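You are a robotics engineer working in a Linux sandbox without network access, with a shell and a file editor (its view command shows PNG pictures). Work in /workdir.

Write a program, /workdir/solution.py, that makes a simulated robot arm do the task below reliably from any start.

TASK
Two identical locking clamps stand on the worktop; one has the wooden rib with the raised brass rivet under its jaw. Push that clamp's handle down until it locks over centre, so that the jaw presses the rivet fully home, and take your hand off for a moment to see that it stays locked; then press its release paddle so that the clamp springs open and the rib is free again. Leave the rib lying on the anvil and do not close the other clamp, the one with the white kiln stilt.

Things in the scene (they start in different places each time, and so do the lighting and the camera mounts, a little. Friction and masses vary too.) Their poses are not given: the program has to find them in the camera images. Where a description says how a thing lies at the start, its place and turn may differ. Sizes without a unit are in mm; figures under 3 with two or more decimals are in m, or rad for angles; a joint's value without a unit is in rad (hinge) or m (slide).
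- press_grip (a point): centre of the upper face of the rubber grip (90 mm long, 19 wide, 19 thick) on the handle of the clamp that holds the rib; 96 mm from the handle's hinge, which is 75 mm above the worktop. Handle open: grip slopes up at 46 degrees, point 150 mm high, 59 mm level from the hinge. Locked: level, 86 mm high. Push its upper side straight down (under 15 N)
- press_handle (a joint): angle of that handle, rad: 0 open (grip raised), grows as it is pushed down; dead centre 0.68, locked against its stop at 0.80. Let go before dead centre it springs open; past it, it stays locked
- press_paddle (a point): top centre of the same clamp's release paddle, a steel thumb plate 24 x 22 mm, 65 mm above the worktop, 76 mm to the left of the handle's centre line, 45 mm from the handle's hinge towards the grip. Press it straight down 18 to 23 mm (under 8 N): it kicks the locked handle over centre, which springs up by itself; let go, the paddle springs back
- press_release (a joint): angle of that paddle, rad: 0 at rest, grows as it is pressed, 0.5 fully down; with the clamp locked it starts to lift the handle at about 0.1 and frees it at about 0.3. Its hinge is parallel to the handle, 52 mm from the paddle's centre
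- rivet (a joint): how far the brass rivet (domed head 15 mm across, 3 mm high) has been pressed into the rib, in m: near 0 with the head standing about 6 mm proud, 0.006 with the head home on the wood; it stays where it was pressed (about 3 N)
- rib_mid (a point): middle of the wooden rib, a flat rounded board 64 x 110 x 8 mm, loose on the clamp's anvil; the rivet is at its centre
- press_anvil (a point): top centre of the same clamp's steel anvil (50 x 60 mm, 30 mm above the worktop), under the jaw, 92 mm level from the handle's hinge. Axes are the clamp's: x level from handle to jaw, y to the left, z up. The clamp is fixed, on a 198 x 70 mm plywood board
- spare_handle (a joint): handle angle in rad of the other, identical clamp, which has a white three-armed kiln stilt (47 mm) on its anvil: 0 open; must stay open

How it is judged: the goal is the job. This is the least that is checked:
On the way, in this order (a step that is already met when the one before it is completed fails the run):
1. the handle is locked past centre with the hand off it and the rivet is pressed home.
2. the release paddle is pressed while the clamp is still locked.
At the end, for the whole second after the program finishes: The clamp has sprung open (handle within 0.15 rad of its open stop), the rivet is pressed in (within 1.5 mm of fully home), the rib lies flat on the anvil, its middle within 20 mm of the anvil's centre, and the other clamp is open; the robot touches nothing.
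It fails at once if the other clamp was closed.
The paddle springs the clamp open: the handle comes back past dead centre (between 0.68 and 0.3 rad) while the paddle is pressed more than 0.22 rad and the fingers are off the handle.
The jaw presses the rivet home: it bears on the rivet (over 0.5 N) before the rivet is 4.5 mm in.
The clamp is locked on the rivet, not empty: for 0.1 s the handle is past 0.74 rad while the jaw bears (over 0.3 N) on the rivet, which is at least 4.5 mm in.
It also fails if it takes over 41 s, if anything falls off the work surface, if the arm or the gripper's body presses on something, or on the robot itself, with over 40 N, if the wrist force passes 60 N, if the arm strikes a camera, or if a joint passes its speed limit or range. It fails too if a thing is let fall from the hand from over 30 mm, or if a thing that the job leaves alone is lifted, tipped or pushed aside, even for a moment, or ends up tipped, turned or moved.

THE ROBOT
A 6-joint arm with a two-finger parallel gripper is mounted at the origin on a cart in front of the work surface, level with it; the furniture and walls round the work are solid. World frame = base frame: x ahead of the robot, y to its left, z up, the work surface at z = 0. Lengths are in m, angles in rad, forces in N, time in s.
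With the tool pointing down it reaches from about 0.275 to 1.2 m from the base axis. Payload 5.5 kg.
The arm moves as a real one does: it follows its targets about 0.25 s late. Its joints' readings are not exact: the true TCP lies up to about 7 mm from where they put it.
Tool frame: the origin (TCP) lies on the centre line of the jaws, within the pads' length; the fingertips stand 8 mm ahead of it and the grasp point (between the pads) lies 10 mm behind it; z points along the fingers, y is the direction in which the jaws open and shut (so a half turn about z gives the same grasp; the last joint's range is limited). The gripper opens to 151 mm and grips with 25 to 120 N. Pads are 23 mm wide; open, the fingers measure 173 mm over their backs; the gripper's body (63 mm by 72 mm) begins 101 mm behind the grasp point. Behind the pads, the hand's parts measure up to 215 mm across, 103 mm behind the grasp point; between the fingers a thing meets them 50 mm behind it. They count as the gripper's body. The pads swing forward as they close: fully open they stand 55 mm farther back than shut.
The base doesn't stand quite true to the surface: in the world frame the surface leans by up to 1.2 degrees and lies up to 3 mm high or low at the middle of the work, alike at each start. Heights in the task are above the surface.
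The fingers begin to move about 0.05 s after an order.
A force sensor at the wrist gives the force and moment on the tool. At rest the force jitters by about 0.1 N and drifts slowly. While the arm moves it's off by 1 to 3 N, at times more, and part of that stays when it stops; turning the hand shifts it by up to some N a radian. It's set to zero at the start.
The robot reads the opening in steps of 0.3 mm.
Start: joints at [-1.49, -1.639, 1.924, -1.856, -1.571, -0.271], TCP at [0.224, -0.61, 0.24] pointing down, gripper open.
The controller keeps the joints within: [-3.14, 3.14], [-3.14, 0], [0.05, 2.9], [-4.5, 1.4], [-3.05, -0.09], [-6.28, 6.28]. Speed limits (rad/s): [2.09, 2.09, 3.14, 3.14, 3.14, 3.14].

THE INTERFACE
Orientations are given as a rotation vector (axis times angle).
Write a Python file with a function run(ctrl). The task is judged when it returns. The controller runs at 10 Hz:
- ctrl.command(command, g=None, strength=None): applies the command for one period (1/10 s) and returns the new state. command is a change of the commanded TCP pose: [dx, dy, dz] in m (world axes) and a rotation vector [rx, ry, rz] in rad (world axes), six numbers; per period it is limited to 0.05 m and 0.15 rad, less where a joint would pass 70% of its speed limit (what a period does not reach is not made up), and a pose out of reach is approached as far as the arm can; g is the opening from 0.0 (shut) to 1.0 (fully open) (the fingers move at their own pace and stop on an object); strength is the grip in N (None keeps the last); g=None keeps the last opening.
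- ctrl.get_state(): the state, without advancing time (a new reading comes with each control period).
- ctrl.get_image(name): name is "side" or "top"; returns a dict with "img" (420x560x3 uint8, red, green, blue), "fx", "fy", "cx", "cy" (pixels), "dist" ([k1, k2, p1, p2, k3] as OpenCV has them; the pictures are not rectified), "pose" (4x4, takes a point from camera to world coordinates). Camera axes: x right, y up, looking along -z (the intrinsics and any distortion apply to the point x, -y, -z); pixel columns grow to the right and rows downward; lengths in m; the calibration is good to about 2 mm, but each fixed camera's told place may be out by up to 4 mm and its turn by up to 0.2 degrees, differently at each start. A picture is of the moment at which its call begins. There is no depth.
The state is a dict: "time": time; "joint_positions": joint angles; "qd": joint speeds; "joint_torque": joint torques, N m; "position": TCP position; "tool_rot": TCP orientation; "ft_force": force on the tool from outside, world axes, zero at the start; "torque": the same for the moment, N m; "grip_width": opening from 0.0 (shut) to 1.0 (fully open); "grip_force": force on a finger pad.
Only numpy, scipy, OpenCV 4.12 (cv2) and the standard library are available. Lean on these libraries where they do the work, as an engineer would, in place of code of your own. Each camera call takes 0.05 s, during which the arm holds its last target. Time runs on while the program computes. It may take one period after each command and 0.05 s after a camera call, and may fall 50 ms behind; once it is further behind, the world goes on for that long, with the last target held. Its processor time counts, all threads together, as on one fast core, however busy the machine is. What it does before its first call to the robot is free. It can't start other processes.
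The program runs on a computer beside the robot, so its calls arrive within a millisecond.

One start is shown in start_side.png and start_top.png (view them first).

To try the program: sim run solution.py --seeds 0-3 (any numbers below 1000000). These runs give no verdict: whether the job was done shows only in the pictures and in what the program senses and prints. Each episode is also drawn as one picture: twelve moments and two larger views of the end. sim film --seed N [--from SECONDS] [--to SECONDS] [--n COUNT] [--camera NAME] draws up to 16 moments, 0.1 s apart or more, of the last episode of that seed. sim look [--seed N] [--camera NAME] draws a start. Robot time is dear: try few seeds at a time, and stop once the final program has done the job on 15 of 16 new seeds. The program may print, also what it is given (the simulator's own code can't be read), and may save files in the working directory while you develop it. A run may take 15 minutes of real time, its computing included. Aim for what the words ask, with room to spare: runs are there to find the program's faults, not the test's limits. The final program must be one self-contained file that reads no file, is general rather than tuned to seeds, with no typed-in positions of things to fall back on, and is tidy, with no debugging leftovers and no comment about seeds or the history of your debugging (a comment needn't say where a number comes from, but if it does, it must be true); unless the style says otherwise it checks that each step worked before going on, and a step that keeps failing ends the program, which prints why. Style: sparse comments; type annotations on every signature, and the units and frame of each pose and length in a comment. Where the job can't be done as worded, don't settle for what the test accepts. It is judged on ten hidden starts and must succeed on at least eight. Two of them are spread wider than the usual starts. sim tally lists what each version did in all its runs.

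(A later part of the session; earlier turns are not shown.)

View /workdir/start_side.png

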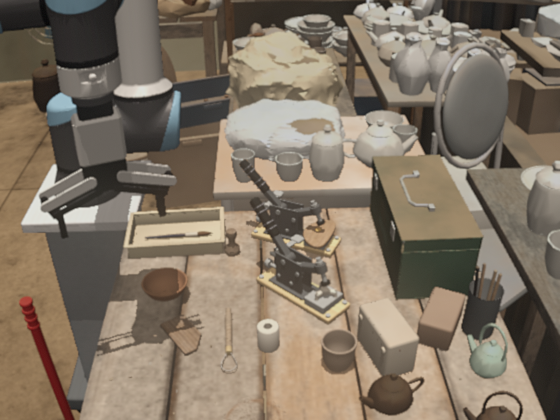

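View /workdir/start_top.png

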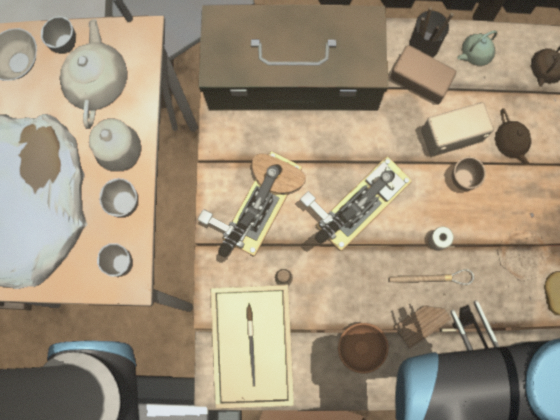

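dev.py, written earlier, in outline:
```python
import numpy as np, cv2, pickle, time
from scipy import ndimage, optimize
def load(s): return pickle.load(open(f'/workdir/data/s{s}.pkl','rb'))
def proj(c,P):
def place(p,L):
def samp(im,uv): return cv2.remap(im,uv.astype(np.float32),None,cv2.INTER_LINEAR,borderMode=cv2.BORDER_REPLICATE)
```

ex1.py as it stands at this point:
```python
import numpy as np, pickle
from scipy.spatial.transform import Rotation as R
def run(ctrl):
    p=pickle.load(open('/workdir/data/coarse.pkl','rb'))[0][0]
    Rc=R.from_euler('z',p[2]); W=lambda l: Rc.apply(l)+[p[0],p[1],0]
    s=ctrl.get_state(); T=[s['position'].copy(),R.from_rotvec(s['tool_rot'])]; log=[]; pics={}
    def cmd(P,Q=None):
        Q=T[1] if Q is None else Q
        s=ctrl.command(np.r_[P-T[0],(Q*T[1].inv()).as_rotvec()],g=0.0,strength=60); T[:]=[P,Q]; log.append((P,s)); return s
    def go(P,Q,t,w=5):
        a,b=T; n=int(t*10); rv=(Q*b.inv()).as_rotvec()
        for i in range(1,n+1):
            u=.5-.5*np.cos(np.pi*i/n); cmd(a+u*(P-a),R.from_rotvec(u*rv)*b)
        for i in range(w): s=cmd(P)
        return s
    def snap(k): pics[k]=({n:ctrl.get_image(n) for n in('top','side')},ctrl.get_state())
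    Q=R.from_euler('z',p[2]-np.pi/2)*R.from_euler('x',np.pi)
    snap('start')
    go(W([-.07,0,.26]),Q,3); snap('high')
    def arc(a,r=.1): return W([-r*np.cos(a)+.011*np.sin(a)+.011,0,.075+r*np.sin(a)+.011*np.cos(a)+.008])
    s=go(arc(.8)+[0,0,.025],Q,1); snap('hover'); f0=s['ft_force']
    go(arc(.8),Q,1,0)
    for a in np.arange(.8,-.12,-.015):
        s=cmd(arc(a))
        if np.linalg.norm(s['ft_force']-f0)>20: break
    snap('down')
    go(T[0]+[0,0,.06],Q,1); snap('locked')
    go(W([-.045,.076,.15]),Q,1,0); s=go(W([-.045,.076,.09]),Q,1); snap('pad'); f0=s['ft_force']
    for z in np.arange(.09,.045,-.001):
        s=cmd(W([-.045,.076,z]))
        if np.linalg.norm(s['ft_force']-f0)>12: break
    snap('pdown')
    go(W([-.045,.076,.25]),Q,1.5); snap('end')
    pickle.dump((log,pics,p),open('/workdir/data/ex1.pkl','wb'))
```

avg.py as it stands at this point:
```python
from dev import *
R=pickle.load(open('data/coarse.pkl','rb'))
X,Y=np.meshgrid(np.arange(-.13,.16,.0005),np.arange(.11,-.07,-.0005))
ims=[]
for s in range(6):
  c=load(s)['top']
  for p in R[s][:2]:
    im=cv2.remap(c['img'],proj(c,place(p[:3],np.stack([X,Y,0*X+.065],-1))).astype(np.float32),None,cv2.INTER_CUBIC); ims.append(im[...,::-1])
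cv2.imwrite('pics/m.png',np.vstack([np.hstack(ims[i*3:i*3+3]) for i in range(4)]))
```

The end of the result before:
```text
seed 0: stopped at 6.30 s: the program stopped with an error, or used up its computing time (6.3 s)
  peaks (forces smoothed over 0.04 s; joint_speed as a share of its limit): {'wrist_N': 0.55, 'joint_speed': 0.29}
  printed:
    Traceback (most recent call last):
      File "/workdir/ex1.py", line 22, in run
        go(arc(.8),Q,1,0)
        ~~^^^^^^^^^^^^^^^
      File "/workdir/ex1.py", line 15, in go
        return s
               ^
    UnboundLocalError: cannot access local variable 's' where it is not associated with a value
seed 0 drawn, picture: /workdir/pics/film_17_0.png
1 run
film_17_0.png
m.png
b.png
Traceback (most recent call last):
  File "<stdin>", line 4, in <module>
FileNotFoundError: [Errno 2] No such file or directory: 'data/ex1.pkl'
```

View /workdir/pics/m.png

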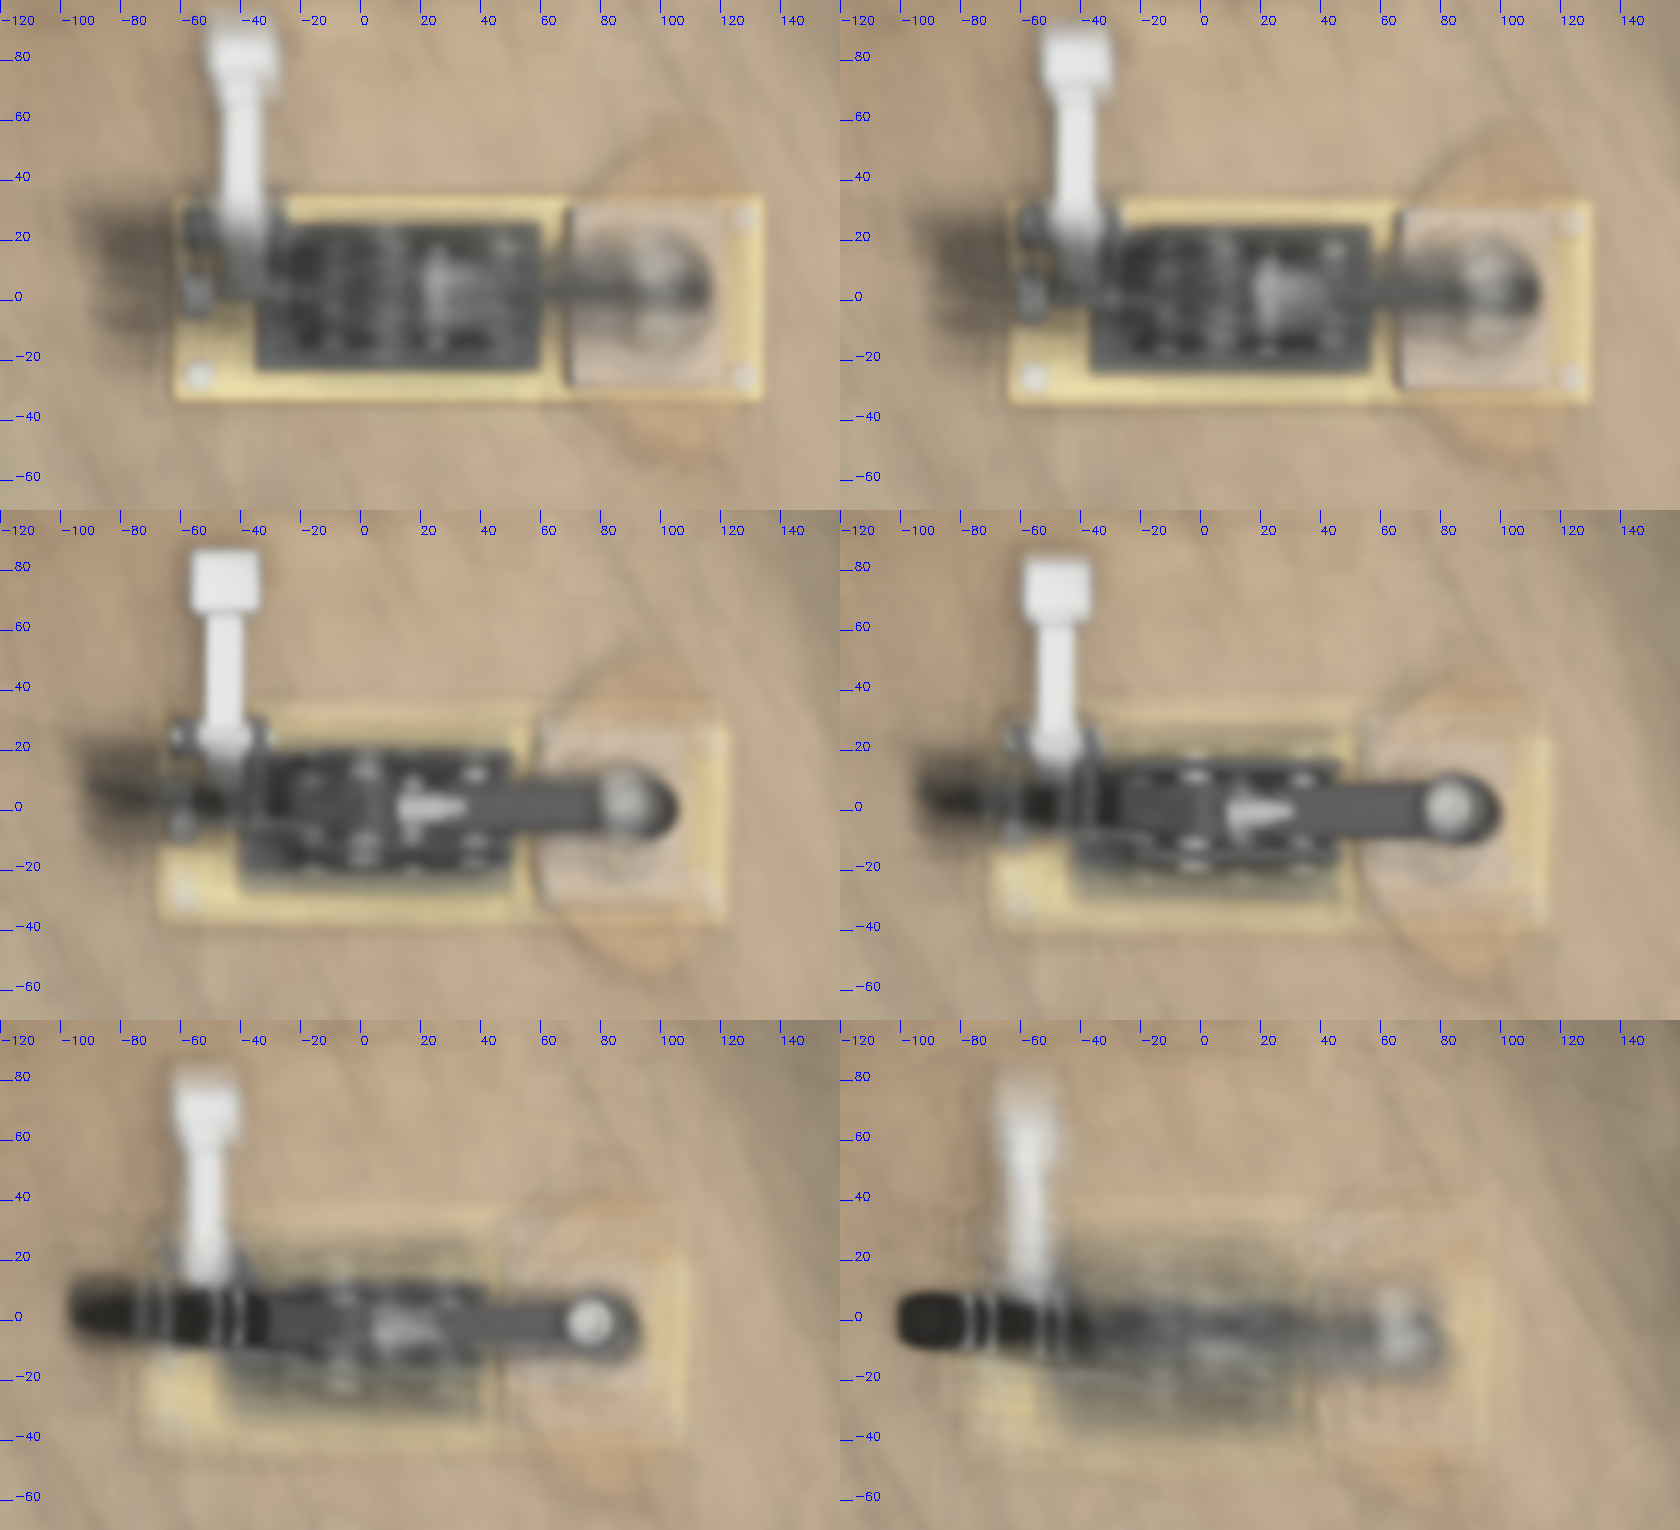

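```bash
cd /workdir; sed -i 's/for i in range(w): s=cmd(P)/for i in range(w): cmd(P)/; s/^        return s$/        return ctrl.get_state()/' ex1.py
sim run ex1.py --seeds 0
cat > show1.py <<'E'
import pickle,numpy as np,cv2
from scipy.spatial.transform import Rotation as R
from dev import proj
log,pics,p=pickle.load(open('data/ex1.pkl','rb')); Ri=R.from_euler('z',-p[2])
np.set_printoptions(suppress=True,precision=1,linewidth=150)
for P,s in log[30:]: print(round(s['time'],2),Ri.apply(P-[*p[:2],0])*1e3,Ri.apply(s['position']-[*p[:2],0])*1e3,Ri.apply(s['ft_force']),round(s['grip_width'],3))
o=[]
for k in ['high','hover','down','locked','pad','pdown']:
    d,s=pics[k]; c=d['side']; im=cv2.resize(c['img'][70:270,170:370,::-1],None,fx=3,fy=3,interpolation=cv2.INTER_CUBIC)
    uv=(proj(c,s['position']-[0,0,.008])-[170,70]+.5)*3; cv2.circle(im,tuple(uv.astype(int)),3,(0,0,255),-1); o.append(im)
cv2.imwrite('pics/m.png',np.vstack([np.hstack(o[:3]),np.hstack(o[3:])]))
E
python3 show1.py
```

View /workdir/pics/m.png

```text
seed 0: stopped at 11.90 s: the force at the wrist passed 60 N (11.9 s)
  peaks (forces smoothed over 0.04 s; joint_speed as a share of its limit): {'wrist_N': 60.82, 'joint_speed': 0.29}
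seed 0 drawn, picture: /workdir/pics/film_18_0.png
1 run
Traceback (most recent call last):
  File "/workdir/show1.py", line 4, in <module>
    log,pics,p=pickle.load(open('data/ex1.pkl','rb')); Ri=R.from_euler('z',-p[2])
                           ~~~~^^^^^^^^^^^^^^^^^^^^^
FileNotFoundError: [Errno 2] No such file or directory: 'data/ex1.pkl'
```

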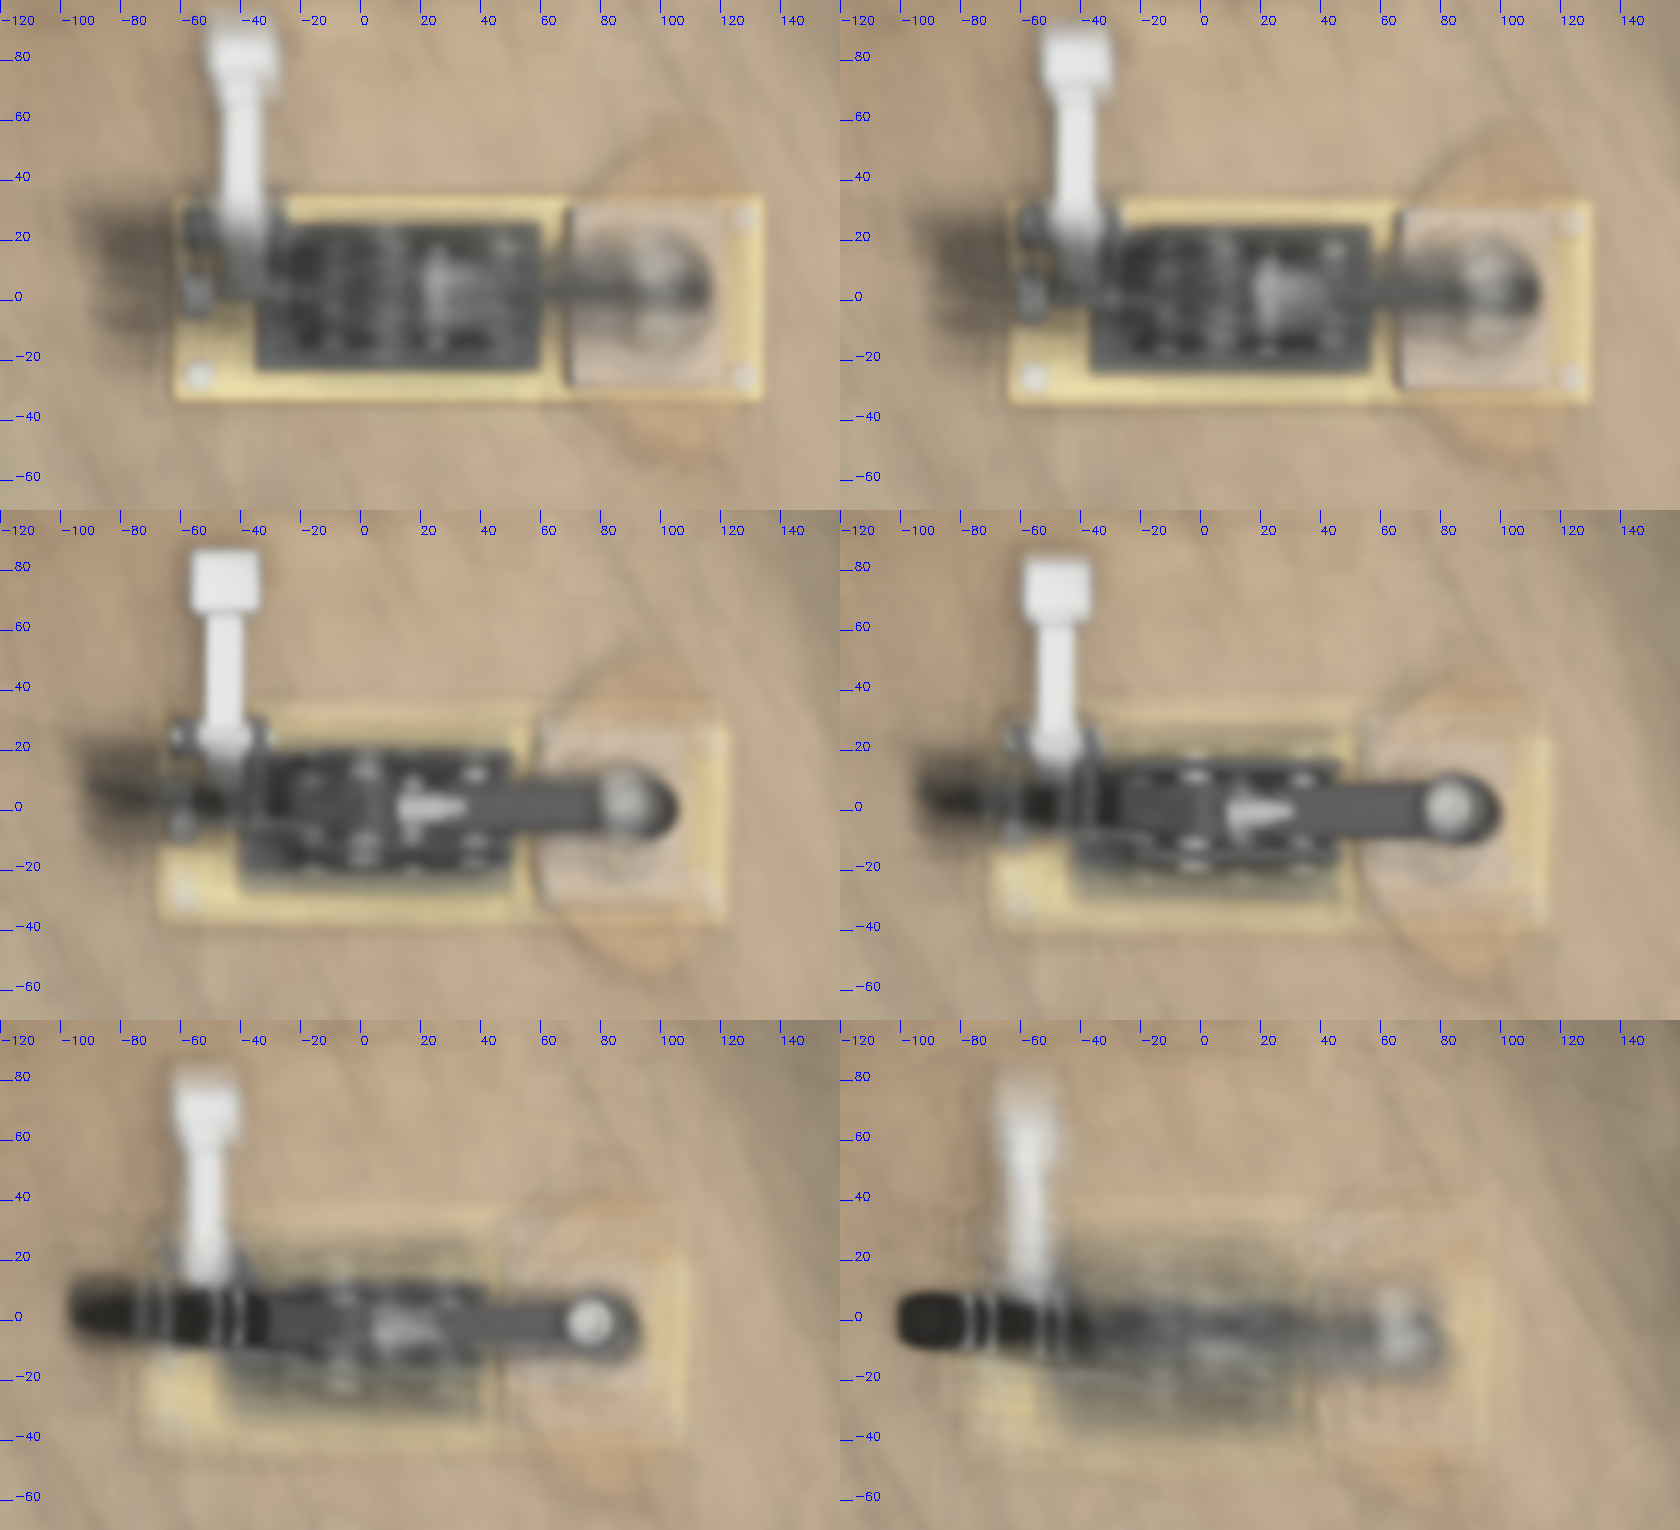

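View /workdir/pics/film_18_0.png

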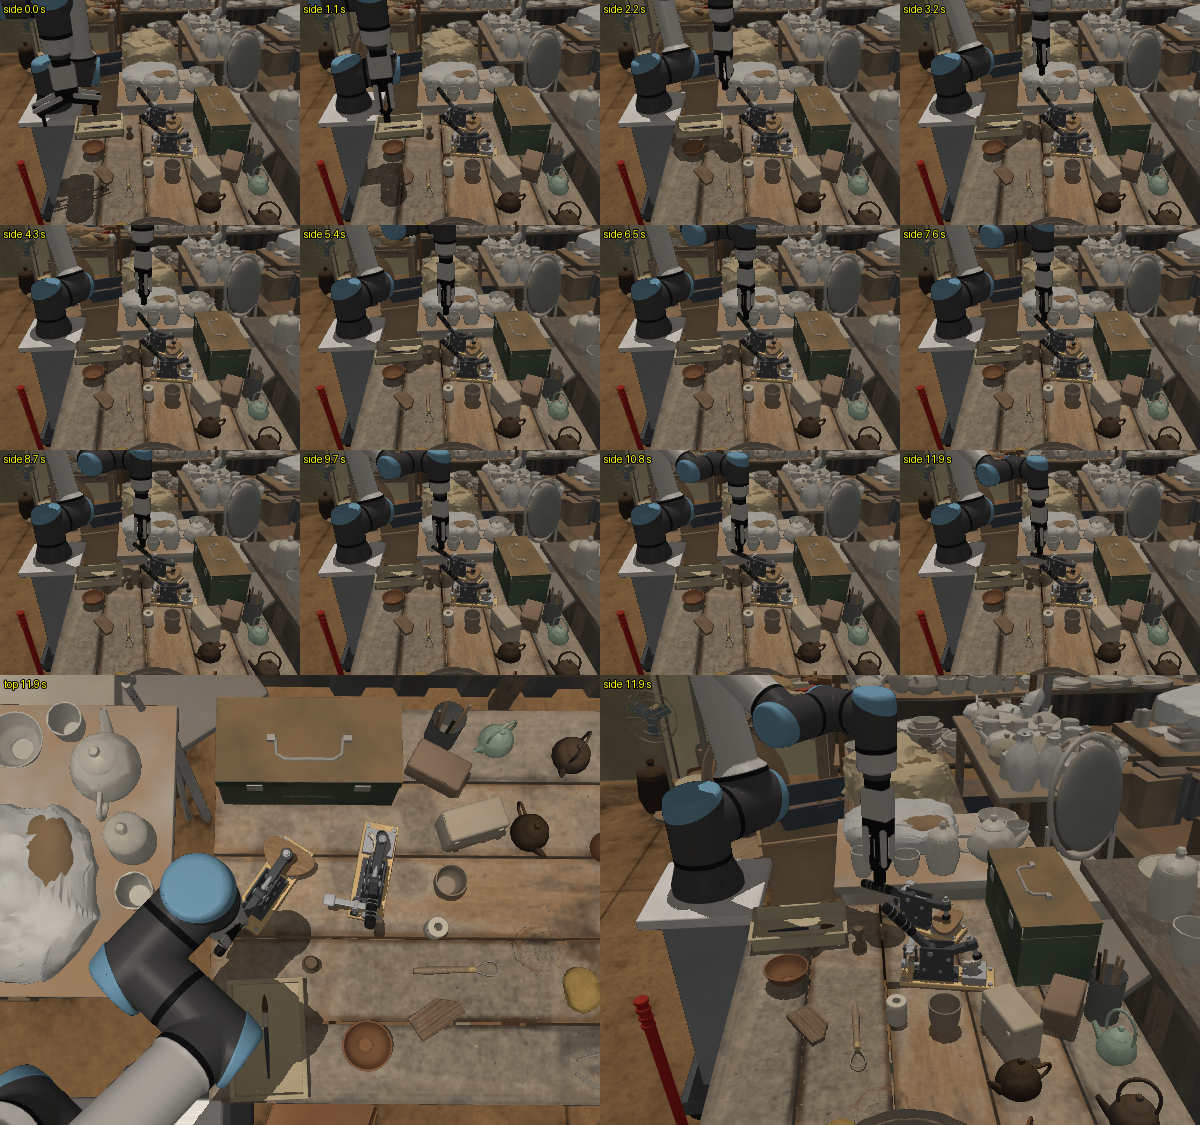

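```bash
cd /workdir; python3 - <<'E'
s=open('ex1.py').read()
s=s.replace("np.arange(.8,-.12,-.015)","np.r_[np.arange(.8,.2,-.025),np.arange(.2,-.1,-.004)]").replace(">20: break",">14: break")
s=s.replace("    snap('down')\n","    cmd(T[0]+[0,0,.002]);snap('down')\n").replace("    snap('pdown')\n","    cmd(T[0]+[0,0,.002]);snap('pdown')\n")
s=s.replace("np.arange(.09,.045,-.001)","np.r_[np.arange(.09,.065,-.001),np.arange(.065,.045,-.0004)]").replace(">12: break",">9: break")
s=s.replace("ctrl.get_state())\n    Q=","ctrl.get_state()); pickle.dump((log,pics,p),open('/workdir/data/ex1.pkl','wb'))\n    Q=")
open('ex1.py','w').write(s)
E
sim run ex1.py --seeds 0; python3 show1.py
```

```text
seed 0: ran (26.5 s)
  peaks (forces smoothed over 0.04 s; joint_speed as a share of its limit): {'wrist_N': 18.99, 'joint_speed': 0.29}
seed 0 drawn, picture: /workdir/pics/film_19_0.png
1 run
3.2 [-70.  -0. 260.] [-69.6  -5.6 259.8] [ 0.3 -0.3 -0.2] -0.0
3.3 [-70.  -0. 260.] [-69.8  -2.8 259.9] [ 0.4 -0.  -0.2] 0.0
3.4 [-70.  -0. 260.] [-69.9  -1.3 259.9] [ 0.1 -0.4  0.1] -0.0
3.5 [-70.  -0. 260.] [-69.9  -0.6 260. ] [-0.1  0.  -0.2] 0.0
3.6 [-70.  -0. 260.] [-70.   -0.3 260. ] [-0.3 -0.2 -0.3] 0.0
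3.8 [-69.5  -0.  258.2] [-70.   -0.1 259.9] [-0.  -0.3 -0.1] -0.0
3.9 [-68.2  -0.  253.1] [-69.8  -0.1 259.3] [ 0.2 -0.4 -0.2] -0.0
4.0 [-66.   0. 245.] [-69.1  -0.  257.1] [-0.9 -0.1  0.4] 0.0
4.1 [-63.4   0.  234.9] [-67.8  -0.  252.6] [ 0.4 -0.1  0.4] 0.0
4.2 [-60.4   0.  223.7] [-65.9  -0.  245.7] [ 0.9 -0.1  1. ] 0.0
4.3 [-57.4  -0.  212.5] [-63.6  -0.  236.9] [ 0.7 -0.1  0.3] 0.0
4.4 [-54.7  -0.  202.4] [-60.9  -0.  227. ] [-0.7 -0.2 -0.1] -0.0
4.5 [-52.6   0.  194.3] [-58.3  -0.1 216.7] [ 0.4  0.  -0.5] -0.0
4.6 [-51.3   0.  189.2] [-55.8  -0.  207.2] [ 0.5  0.5 -0.3] 0.0
4.7 [-50.8   0.  187.4] [-53.8  -0.  199.3] [ 0.5 -0.7 -0.2] -0.0
4.8 [-50.8   0.  187.4] [-52.5  -0.  193.8] [ 0.2 -0.5 -0.9] 0.0
4.9 [-50.8   0.  187.4] [-51.7  -0.  190.6] [ 0.6 -0.1 -0.3] 0.0
5.0 [-50.8   0.  187.4] [-51.2  -0.  188.9] [ 0.3 -0.1 -0.4] -0.0
5.1 [-50.8   0.  187.4] [-51.   -0.  188.1] [-0.  -0.2 -0.5] 0.0
5.2 [-50.8   0.  187.4] [-50.9  -0.  187.7] [ 0.2 -0.5 -0.3] 0.0
5.4 [-50.8   0.  186.8] [-50.8  -0.  187.5] [-0.  -0.2 -0.2] 0.0
5.5 [-50.8   0.  185. ] [-50.8   0.  187.2] [ 0.1 -0.5 -0. ] 0.0
5.6 [-50.8   0.  182.2] [-50.7  -0.  186.4] [ 0.1 -0.3  0.2] 0.0
5.7 [-50.8   0.  178.8] [-50.7  -0.  184.8] [ 0.4 -0.4  0.2] -0.0
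5.8 [-50.8   0.  174.9] [-50.7  -0.  182.5] [0.5 0.1 0.1] 0.0
5.9 [-50.8   0.  171. ] [-50.7  -0.  179.5] [ 0.8 -0.6  0.5] 0.0
6.0 [-50.8   0.  167.6] [-50.7  -0.  176. ] [0.6 0.8 0.4] 0.0
6.1 [-50.8   0.  164.8] [-50.7  -0.  172.5] [ 0.1  0.7 -0.2] 0.0
6.2 [-50.8   0.  163. ] [-50.8  -0.  169.2] [0.4 0.  0. ] 0.0
6.3 [-50.8   0.  162.4] [-50.8  -0.  166.5] [ 0.2 -0.5 -0.2] 0.0
6.4 [-50.8   0.  162.4] [-50.8   0.  164.6] [0.2 0.1 0.1] -0.0
6.5 [-52.7  -0.  160.8] [-50.8  -0.  163.5] [ 0.3 -0.1  1.2] -0.0
6.6 [-54.7   0.  159.2] [-51.3  -0.1 162.6] [ 0.5 -0.3  2.7] -0.0
6.7 [-56.6   0.  157.5] [-52.3  -0.1 161.4] [0.6 0.5 5.1] 0.0
6.8 [-58.4  -0.  155.8] [-53.8  -0.1 160.2] [-0.4 -0.2  6.3] 0.0
6.9 [-60.2  -0.  154.1] [-55.5  -0.1 158.6] [ 0.1 -0.1  5.2] -0.0
7.0 [-62.   -0.  152.3] [-57.4  -0.1 156.8] [ 0.3 -0.1  3. ] -0.0
7.1 [-63.7   0.  150.4] [-59.2  -0.1 155. ] [0.6 0.2 3.5] -0.0
7.2 [-65.3  -0.  148.5] [-60.8  -0.1 153.3] [0.9 0.2 3.8] -0.0
7.3 [-66.9  -0.  146.6] [-62.5  -0.1 151.5] [ 1.7 -0.   2.6] -0.0
7.4 [-68.5  -0.  144.6] [-64.2  -0.  149.6] [1.7 0.  2.3] -0.0
7.5 [-70.    0.  142.6] [-65.9  -0.1 147.6] [2.2 0.2 1.8] -0.0
7.6 [-71.5  -0.  140.6] [-67.4  -0.1 145.7] [2.5 0.5 1.6] -0.0
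7.7 [-72.9   0.  138.5] [-68.9  -0.  143.7] [2.5 0.6 1.1] -0.0
7.8 [-74.3   0.  136.4] [-70.4  -0.  141.7] [2.9 0.9 1.1] -0.0
7.9 [-75.6   0.  134.3] [-71.8  -0.  139.7] [3.1 0.8 2.2] -0.0
8.0 [-76.8   0.  132.1] [-73.1  -0.  137.6] [ 3.2 -0.1  1.9] -0.0
8.1 [-78.   -0.  129.9] [-74.4  -0.  135.5] [3.8 0.8 1.8] -0.0
8.2 [-79.2  -0.  127.6] [-75.7  -0.  133.3] [3.5 0.3 1.7] -0.0
8.3 [-80.3  -0.  125.4] [-76.9  -0.  131.1] [3.9 0.1 1.7] -0.0
8.4 [-81.3  -0.  123.1] [-78.1  -0.  128.8] [ 3.1 -0.2  1.8] -0.0
8.5 [-82.3   0.  120.7] [-79.3  -0.  126.5] [2.8 0.3 1.3] -0.0
8.6 [-83.2  -0.  118.4] [-80.4  -0.1 124.2] [ 3.  -0.1  0.8] -0.0
8.7 [-84.  -0. 116.] [-81.4  -0.1 121.9] [ 2.4 -0.3  1.3] -0.0
8.8 [-84.8   0.  113.6] [-82.4  -0.  119.5] [2.1 0.4 0.7] -0.0
8.9 [-84.8   0.  113.6] [-83.3  -0.  117.2] [ 1.5 -0.2  0.4] -0.0
9.0 [-84.9  -0.  113.3] [-84.    0.  115.5] [ 1.2 -0.6  0.8] -0.0
9.1 [-85.1  -0.  112.9] [-84.4  -0.  114.5] [ 0.7 -0.6  0.4] -0.0
9.2 [-85.2   0.  112.5] [-84.7  -0.  113.8] [ 1.1 -0.5  0.4] -0.0
9.3 [-85.3  -0.  112.1] [-84.8  -0.  113.3] [ 0.9 -0.4  0.6] -0.0
9.4 [-85.4  -0.  111.7] [-85.   -0.  112.8] [ 0.8 -0.2  0.7] -0.0
9.5 [-85.5  -0.  111.3] [-85.1  -0.  112.4] [ 0.7 -0.2  0.3] -0.0
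9.6 [-85.6   0.  111. ] [-85.2  -0.  112. ] [ 1.  -0.2  0.6] -0.0
9.7 [-85.8  -0.  110.6] [-85.4  -0.  111.6] [ 0.9 -0.4  0.3] -0.0
9.8 [-85.9  -0.  110.2] [-85.5  -0.  111.2] [ 0.8 -0.3  0.3] -0.0
9.9 [-86.   -0.  109.8] [-85.6  -0.  110.8] [ 0.5 -0.4  0.4] -0.0
10.0 [-86.1  -0.  109.4] [-85.8  -0.  110.4] [ 0.7 -0.4  0.4] -0.0
10.1 [-86.2  -0.  109. ] [-85.9  -0.  110. ] [ 0.7 -0.3  0.5] -0.0
10.2 [-86.3  -0.  108.6] [-86.   -0.  109.6] [ 0.5 -0.2  0.3] -0.0
10.3 [-86.4  -0.  108.2] [-86.1  -0.  109.2] [ 0.8 -0.4  0.4] -0.0
10.4 [-86.5  -0.  107.8] [-86.2  -0.  108.8] [ 0.4 -0.2  0.4] -0.0
10.5 [-86.6   0.  107.5] [-86.3  -0.  108.4] [ 0.5 -0.   0.4] -0.0
10.6 [-86.7   0.  107.1] [-86.4  -0.  108. ] [ 0.6 -0.   0.4] -0.0
10.7 [-86.8   0.  106.7] [-86.5   0.  107.6] [0.8 0.  0.4] -0.0
10.8 [-86.9   0.  106.3] [-86.6  -0.  107.3] [ 0.3 -0.3  0.3] 0.0
10.9 [-87.   -0.  105.9] [-86.7  -0.  106.8] [0.5 0.  0.4] 0.0
11.0 [-87.1  -0.  105.5] [-86.8  -0.  106.5] [ 0.5  0.1 -0.1] 0.0
11.1 [-87.1  -0.  105.1] [-86.9   0.  106.1] [ 0.5 -0.3 -0. ] -0.0
11.2 [-87.2   0.  104.7] [-87.   -0.  105.6] [ 0.  -0.1 -0.2] -0.0
11.3 [-87.3   0.  104.3] [-87.1  -0.  105.3] [ 0.1 -0.5 -0. ] 0.0
11.4 [-87.4  -0.  103.9] [-87.2  -0.  104.9] [ 0.1 -0.4 -0.1] 0.0
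11.5 [-87.5  -0.  103.5] [-87.3   0.  104.5] [ 0.1 -0.2 -0.6] -0.0
11.6 [-87.6  -0.  103.1] [-87.4  -0.  104.1] [-0.  -0.2 -0.1] -0.0
11.7 [-87.6   0.  102.7] [-87.4  -0.  103.7] [ 0.2 -0.2 -0.1] -0.0
11.8 [-87.7  -0.  102.4] [-87.5  -0.  103.3] [ 0.3  0.  -0. ] -0.0
11.9 [-87.8   0.  102. ] [-87.6   0.  102.9] [ 0.6  0.1 -0.3] 0.0
12.0 [-87.9   0.  101.6] [-87.7   0.  102.5] [ 0.6 -0.  -0.3] -0.0
12.1 [-87.9   0.  101.2] [-87.7   0.  102.1] [ 0.5 -0.  -0.4] 0.0
12.2 [-88.   -0.  100.8] [-87.8  -0.  101.7] [ 0.6  0.  -0.1] 0.0
12.3 [-88.1   0.  100.4] [-87.9  -0.  101.3] [ 0.1  0.1 -0.4] 0.0
12.4 [-88.2   0.  100. ] [-88.    0.  100.9] [-0.1  0.  -0.2] -0.0
12.5 [-88.2   0.   99.6] [-88.1   0.  100.5] [ 0.3  0.3 -0.1] 0.0
12.6 [-88.3  -0.   99.2] [-88.1   0.  100.1] [0.4 0.5 0.1] -0.0
12.7 [-88.4  -0.   98.8] [-88.2  -0.   99.7] [ 0.4  0.1 -0.1] -0.0
12.8 [-88.4  -0.   98.4] [-88.3  -0.   99.3] [ 0.2  0.5 -0. ] -0.0
12.9 [-88.5  -0.   98. ] [-88.3  -0.   98.9] [ 0.3  0.3 -0.1] 0.0
13.0 [-88.5  -0.   97.6] [-88.4  -0.   98.6] [0.7 0.1 0. ] 0.0
13.1 [-88.6  -0.   97.2] [-88.4  -0.   98.2] [ 0.5  0.4 -0.1] 0.0
13.2 [-88.7   0.   96.8] [-88.4  -0.   97.9] [-1.7  0.5  6.4] 0.0
13.3 [-88.7  -0.   96.4] [-88.3  -0.   97.8] [-5.1  0.6 13.3] 0.0
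13.4 [-88.7  -0.   98.4] [-88.2  -0.   97.7] [-7.8  0.7 18.1] 0.0
13.6 [-88.7  -0.   99.9] [-88.5  -0.   98.1] [ 0.5 -0.   0.2] 0.0
13.7 [-88.7  -0.  104.1] [-88.7   0.   98.7] [ 0.4 -0.2 -0.4] 0.0
13.8 [-88.7  -0.  110.8] [-88.8   0.  100.7] [ 0.5 -0.6 -0. ] 0.0
13.9 [-88.7  -0.  119.1] [-88.8   0.  104.5] [-0.3 -0.5 -0.2] -0.0
14.0 [-88.7  -0.  128.4] [-88.7  -0.  110.2] [-0.4  0.4  0.5] -0.0
14.1 [-88.7  -0.  137.7] [-88.6  -0.  117.4] [-0.4  0.1  0.8] 0.0
14.2 [-88.7  -0.  146. ] [-88.6  -0.  125.7] [ 0.1  0.  -0.2] 0.0
14.3 [-88.7  -0.  152.7] [-88.5  -0.  134.1] [0.  0.3 0.1] 0.0
14.4 [-88.7  -0.  156.9] [-88.5  -0.  142. ] [ 1.3 -0.7 -0.1] 0.0
14.5 [-88.7  -0.  158.4] [-88.5  -0.  148.5] [0.2 0.6 0.7] 0.0
14.6 [-88.7  -0.  158.4] [-88.5  -0.  153.1] [0.1 0.  0. ] 0.0
14.7 [-88.7  -0.  158.4] [-88.5  -0.  155.8] [ 0.3  0.1 -0.5] 0.0
14.8 [-88.7  -0.  158.4] [-88.6  -0.  157.2] [ 0.3 -0.  -0.2] 0.0
14.9 [-88.7  -0.  158.4] [-88.6  -0.  157.8] [ 0.3 -0.2 -0.4] 0.0
15.0 [-88.7  -0.  158.4] [-88.7  -0.  158.1] [ 0.3 -0.1 -0.4] -0.0
15.2 [-87.6   1.9 158.2] [-88.7   0.1 158.3] [ 0.2 -0.3 -0.2] 0.0
15.3 [-84.5   7.3 157.6] [-88.2   0.8 158.3] [ 0.1 -0.6 -0.4] -0.0
15.4 [-79.7  15.7 156.7] [-86.8   3.2 158. ] [ 0.2 -0.8  0. ] 0.0
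15.5 [-73.6  26.3 155.5] [-84.1   7.9 157.6] [ 0.1 -0.9  0.6] 0.0
15.6 [-66.9  38.  154.2] [-79.9  14.9 156.9] [ 1.  -0.6  0.1] 0.0
15.7 [-60.1  49.7 152.9] [-74.6  24.  155.9] [ 0.2 -0.   0.3] -0.0
15.8 [-54.   60.3 151.7] [-68.5  34.3 154.8] [ 0.   0.5 -0.1] -0.0
15.9 [-49.2  68.7 150.8] [-62.4  44.9 153.6] [ 0.5  0.6 -0.5] -0.0
16.0 [-46.1  74.1 150.2] [-56.7  54.9 152.5] [0.1 0.1 0.7] -0.0
16.1 [-45.  76. 150.] [-52.   63.1 151.6] [ 0.9  0.7 -0.3] 0.0
16.2 [-45.   76.  148.5] [-48.8  69.  150.8] [ 0.8 -0.1 -0.7] 0.0
16.3 [-45.   76.  144.3] [-46.8  72.5 149.9] [ 0.7 -0.2  0. ] 0.0
16.4 [-45.   76.  137.6] [-45.8  74.3 147.8] [-0.2 -0.9  0.6] 0.0
16.5 [-45.   76.  129.3] [-45.3  75.2 143.9] [0.5 0.4 0.3] 0.0
16.6 [-45.  76. 120.] [-45.   75.6 138.2] [ 0.1 -0.3  0.3] 0.0
16.7 [-45.   76.  110.7] [-44.9  75.8 130.9] [-0.8  0.1  0. ] 0.0
16.8 [-45.   76.  102.4] [-44.8  75.9 122.7] [ 0.5  0.5 -0.1] 0.0
16.9 [-45.   76.   95.7] [-44.8  76.  114.2] [ 1.4  0.6 -0. ] -0.0
17.0 [-45.   76.   91.5] [-44.9  76.  106.3] [ 0.5 -0.4 -0.3] 0.0
17.1 [-45.  76.  90.] [-45.   76.   99.8] [0.7 0.5 0.3] 0.0
17.2 [-45.  76.  90.] [-45.   76.   95.2] [ 0.6 -0.2 -0.8] 0.0
17.3 [-45.  76.  90.] [-45.1  76.   92.6] [-0.  -0.3 -0.4] -0.0
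17.4 [-45.  76.  90.] [-45.   76.   91.3] [ 0.3 -0.4 -0.3] 0.0
17.5 [-45.  76.  90.] [-45.   76.   90.6] [ 0.5 -0.6 -0.3] -0.0
17.6 [-45.  76.  90.] [-45.   76.   90.3] [ 0.4 -0.6 -0.7] 0.0
17.8 [-45.  76.  90.] [-45.   76.   90.1] [ 0.2 -0.5 -0.4] 0.0
17.9 [-45.  76.  89.] [-45.  76.  90.] [ 0.2 -0.4 -0.4] 0.0
18.0 [-45.  76.  88.] [-45.   76.   89.7] [ 0.1 -0.4 -0.2] 0.0
18.1 [-45.  76.  87.] [-45.  76.  89.] [ 0.3 -0.5 -0.1] 0.0
18.2 [-45.  76.  86.] [-45.   76.   88.2] [ 0.4 -0.6 -0.6] -0.0
18.3 [-45.  76.  85.] [-45.   76.   87.3] [ 0.8 -0.1 -0.1] 0.0
18.4 [-45.  76.  84.] [-45.   76.   86.4] [ 0.5 -0.2 -0.1] -0.0
18.5 [-45.  76.  83.] [-45.   76.   85.4] [ 0.5 -0.5  0.1] 0.0
18.6 [-45.  76.  82.] [-45.   76.   84.4] [ 0.1 -0.2  0.2] -0.0
18.7 [-45.  76.  81.] [-45.   76.   83.4] [ 0.5 -0.1 -0.1] 0.0
18.8 [-45.  76.  80.] [-45.   76.   82.4] [-0.   0.2 -0.1] 0.0
18.9 [-45.  76.  79.] [-45.   76.   81.4] [ 0.6 -0.  -0.2] 0.0
19.0 [-45.  76.  78.] [-45.   76.   80.4] [ 0.7 -0.6 -0.2] -0.0
19.1 [-45.  76.  77.] [-45.   76.   79.4] [ 0.7 -0.1  0. ] -0.0
19.2 [-45.  76.  76.] [-45.   76.   78.4] [ 0.1 -0.1  1. ] 0.0
19.3 [-45.  76.  75.] [-44.9  76.1  77.5] [-0.2  0.8  0.9] -0.0
19.4 [-45.  76.  74.] [-44.9  76.1  76.5] [0.2 0.6 0.4] -0.0
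19.5 [-45.  76.  73.] [-44.9  76.1  75.5] [0.2 1.3 1.1] -0.0
19.6 [-45.  76.  72.] [-44.9  76.1  74.5] [0.4 2.  1. ] -0.0
19.7 [-45.  76.  71.] [-44.8  76.2  73.6] [-0.2  2.3  2.2] 0.0
19.8 [-45.  76.  70.] [-44.8  76.2  72.6] [-0.4  3.   2.7] 0.0
19.9 [-45.  76.  69.] [-44.8  76.2  71.6] [-0.5  2.9  2.6] 0.0
20.0 [-45.  76.  68.] [-44.8  76.3  70.6] [-0.   3.7  2.6] 0.0
20.1 [-45.  76.  67.] [-44.8  76.3  69.6] [0.2 3.7 2.4] 0.0
20.2 [-45.  76.  66.] [-44.8  76.3  68.6] [0.1 3.7 2.5] 0.0
20.3 [-45.  76.  65.] [-44.8  76.3  67.6] [0.1 3.6 2.1] 0.0
20.4 [-45.   76.   64.6] [-44.8  76.3  66.6] [0.4 3.  1.9] 0.0
20.5 [-45.   76.   64.2] [-44.8  76.3  65.8] [0.8 2.8 1.4] 0.0
20.6 [-45.   76.   63.8] [-44.8  76.2  65.1] [1.1 2.8 1.5] 0.0
20.7 [-45.   76.   63.4] [-44.8  76.2  64.6] [0.9 2.6 1.2] 0.0
20.8 [-45.  76.  63.] [-44.8  76.2  64.2] [0.7 2.1 1.7] 0.0
20.9 [-45.   76.   62.6] [-44.8  76.1  63.8] [0.6 1.8 1.5] 0.0
21.0 [-45.   76.   62.2] [-44.8  76.1  63.3] [0.4 1.3 1.8] 0.0
21.1 [-45.   76.   61.8] [-44.8  76.1  62.9] [0.5 1.3 2. ] 0.0
21.2 [-45.   76.   61.4] [-44.8  76.1  62.5] [0.4 0.9 2.2] 0.0
21.3 [-45.  76.  61.] [-44.8  76.1  62.1] [0.1 0.8 2. ] 0.0
21.4 [-45.   76.   60.6] [-44.8  76.   61.7] [0.2 0.5 2.4] 0.0
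21.5 [-45.   76.   60.2] [-44.8  76.   61.4] [ 0.1 -0.   2.1] 0.0
21.6 [-45.   76.   59.8] [-44.8  75.9  60.9] [ 0.3 -0.3  2.3] 0.0
21.7 [-45.   76.   59.4] [-44.8  75.9  60.5] [ 0.1 -0.9  2.3] 0.0
21.8 [-45.  76.  59.] [-44.8  75.9  60.1] [ 0.2 -0.4  2.3] 0.0
21.9 [-45.   76.   58.6] [-44.8  75.9  59.7] [ 0.2 -0.6  2.6] 0.0
22.0 [-45.   76.   58.2] [-44.7  75.9  59.4] [-0.1 -0.6  2.7] 0.0
22.1 [-45.   76.   57.8] [-44.7  75.9  59. ] [ 0.2 -0.7  2.9] 0.0
22.2 [-45.   76.   57.4] [-44.7  75.9  58.6] [ 0.1 -0.6  2.4] 0.0
22.3 [-45.  76.  57.] [-44.7  75.9  58.2] [ 0.  -0.4  2.5] 0.0
22.4 [-45.   76.   56.6] [-44.7  75.9  57.8] [-0.1 -0.5  2.6] 0.0
22.5 [-45.   76.   56.2] [-44.7  75.9  57.4] [ 0.1 -0.5  2.7] 0.0
22.6 [-45.   76.   55.8] [-44.7  75.9  57. ] [-0.1 -0.6  2.8] 0.0
22.7 [-45.   76.   55.4] [-44.7  75.9  56.6] [ 0.2 -0.5  2.6] 0.0
22.8 [-45.  76.  55.] [-44.7  75.9  56.2] [-0.1 -0.6  4.6] 0.0
22.9 [-45.   76.   54.6] [-44.5  75.9  56. ] [-1.9 -0.8  9.1] 0.0
23.0 [-45.   76.   56.6] [-44.4  75.9  55.9] [-3.3 -1.2 12.9] 0.0
23.2 [-45.   76.   58.7] [-44.7  75.9  56.4] [-0.3 -0.7  2.2] 0.0
23.3 [-45.  76.  65.] [-44.8  76.   57.4] [0.4 1.4 1.7] -0.0
23.4 [-45.   76.   75.1] [-44.9  76.2  60.2] [0.6 3.  0.7] -0.0
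23.5 [-45.   76.   88.6] [-45.   76.2  65.8] [-0.7  2.6 -0.3] 0.0
23.6 [-45.  76. 105.] [-45.   76.   74.6] [ 1.1  0.2 -0.7] -0.0
23.7 [-45.   76.  123.4] [-44.8  76.   86.6] [-1.3 -0.8 -0.5] -0.0
23.8 [-45.   76.  143.2] [-44.6  76.  101.3] [ 0.7  1.4 -1.2] -0.0
23.9 [-45.   76.  163.4] [-44.4  76.  118.3] [ 0.5  0.6 -0.9] -0.0
24.0 [-45.   76.  183.2] [-44.2  76.  136.7] [ 0.1 -0.7 -0.2] -0.0
24.1 [-45.   76.  201.7] [-44.1  76.  155.9] [-0.4  1.  -0.2] 0.0
24.2 [-45.  76. 218.] [-44.  76. 175.] [0.2 0.1 0.2] -0.0
24.3 [-45.   76.  231.5] [-44.   76.  193.2] [ 0.6  0.3 -0.3] -0.0
24.4 [-45.   76.  241.6] [-44.1  76.  209.5] [-0.1 -0.   0.1] 0.0
24.5 [-45.   76.  247.9] [-44.2  76.  223.5] [ 0.4 -0.9  0.1] 0.0
24.6 [-45.  76. 250.] [-44.4  76.  234.4] [0.1 0.  1.4] -0.0
24.7 [-45.  76. 250.] [-44.6  76.  241.7] [-0.5 -0.3  0.3] 0.0
24.8 [-45.  76. 250.] [-44.7  76.  245.9] [-0.5 -0.1  0.3] 0.0
24.9 [-45.  76. 250.] [-44.8  76.  248.1] [-0.1 -0.  -0.2] 0.0
25.0 [-45.  76. 250.] [-44.9  76.  249.1] [ 0.2 -0.3 -0.3] 0.0
25.1 [-45.  76. 250.] [-44.9  76.  249.6] [ 0.2 -0.1 -0.4] 0.0
```

View /workdir/pics/m.png

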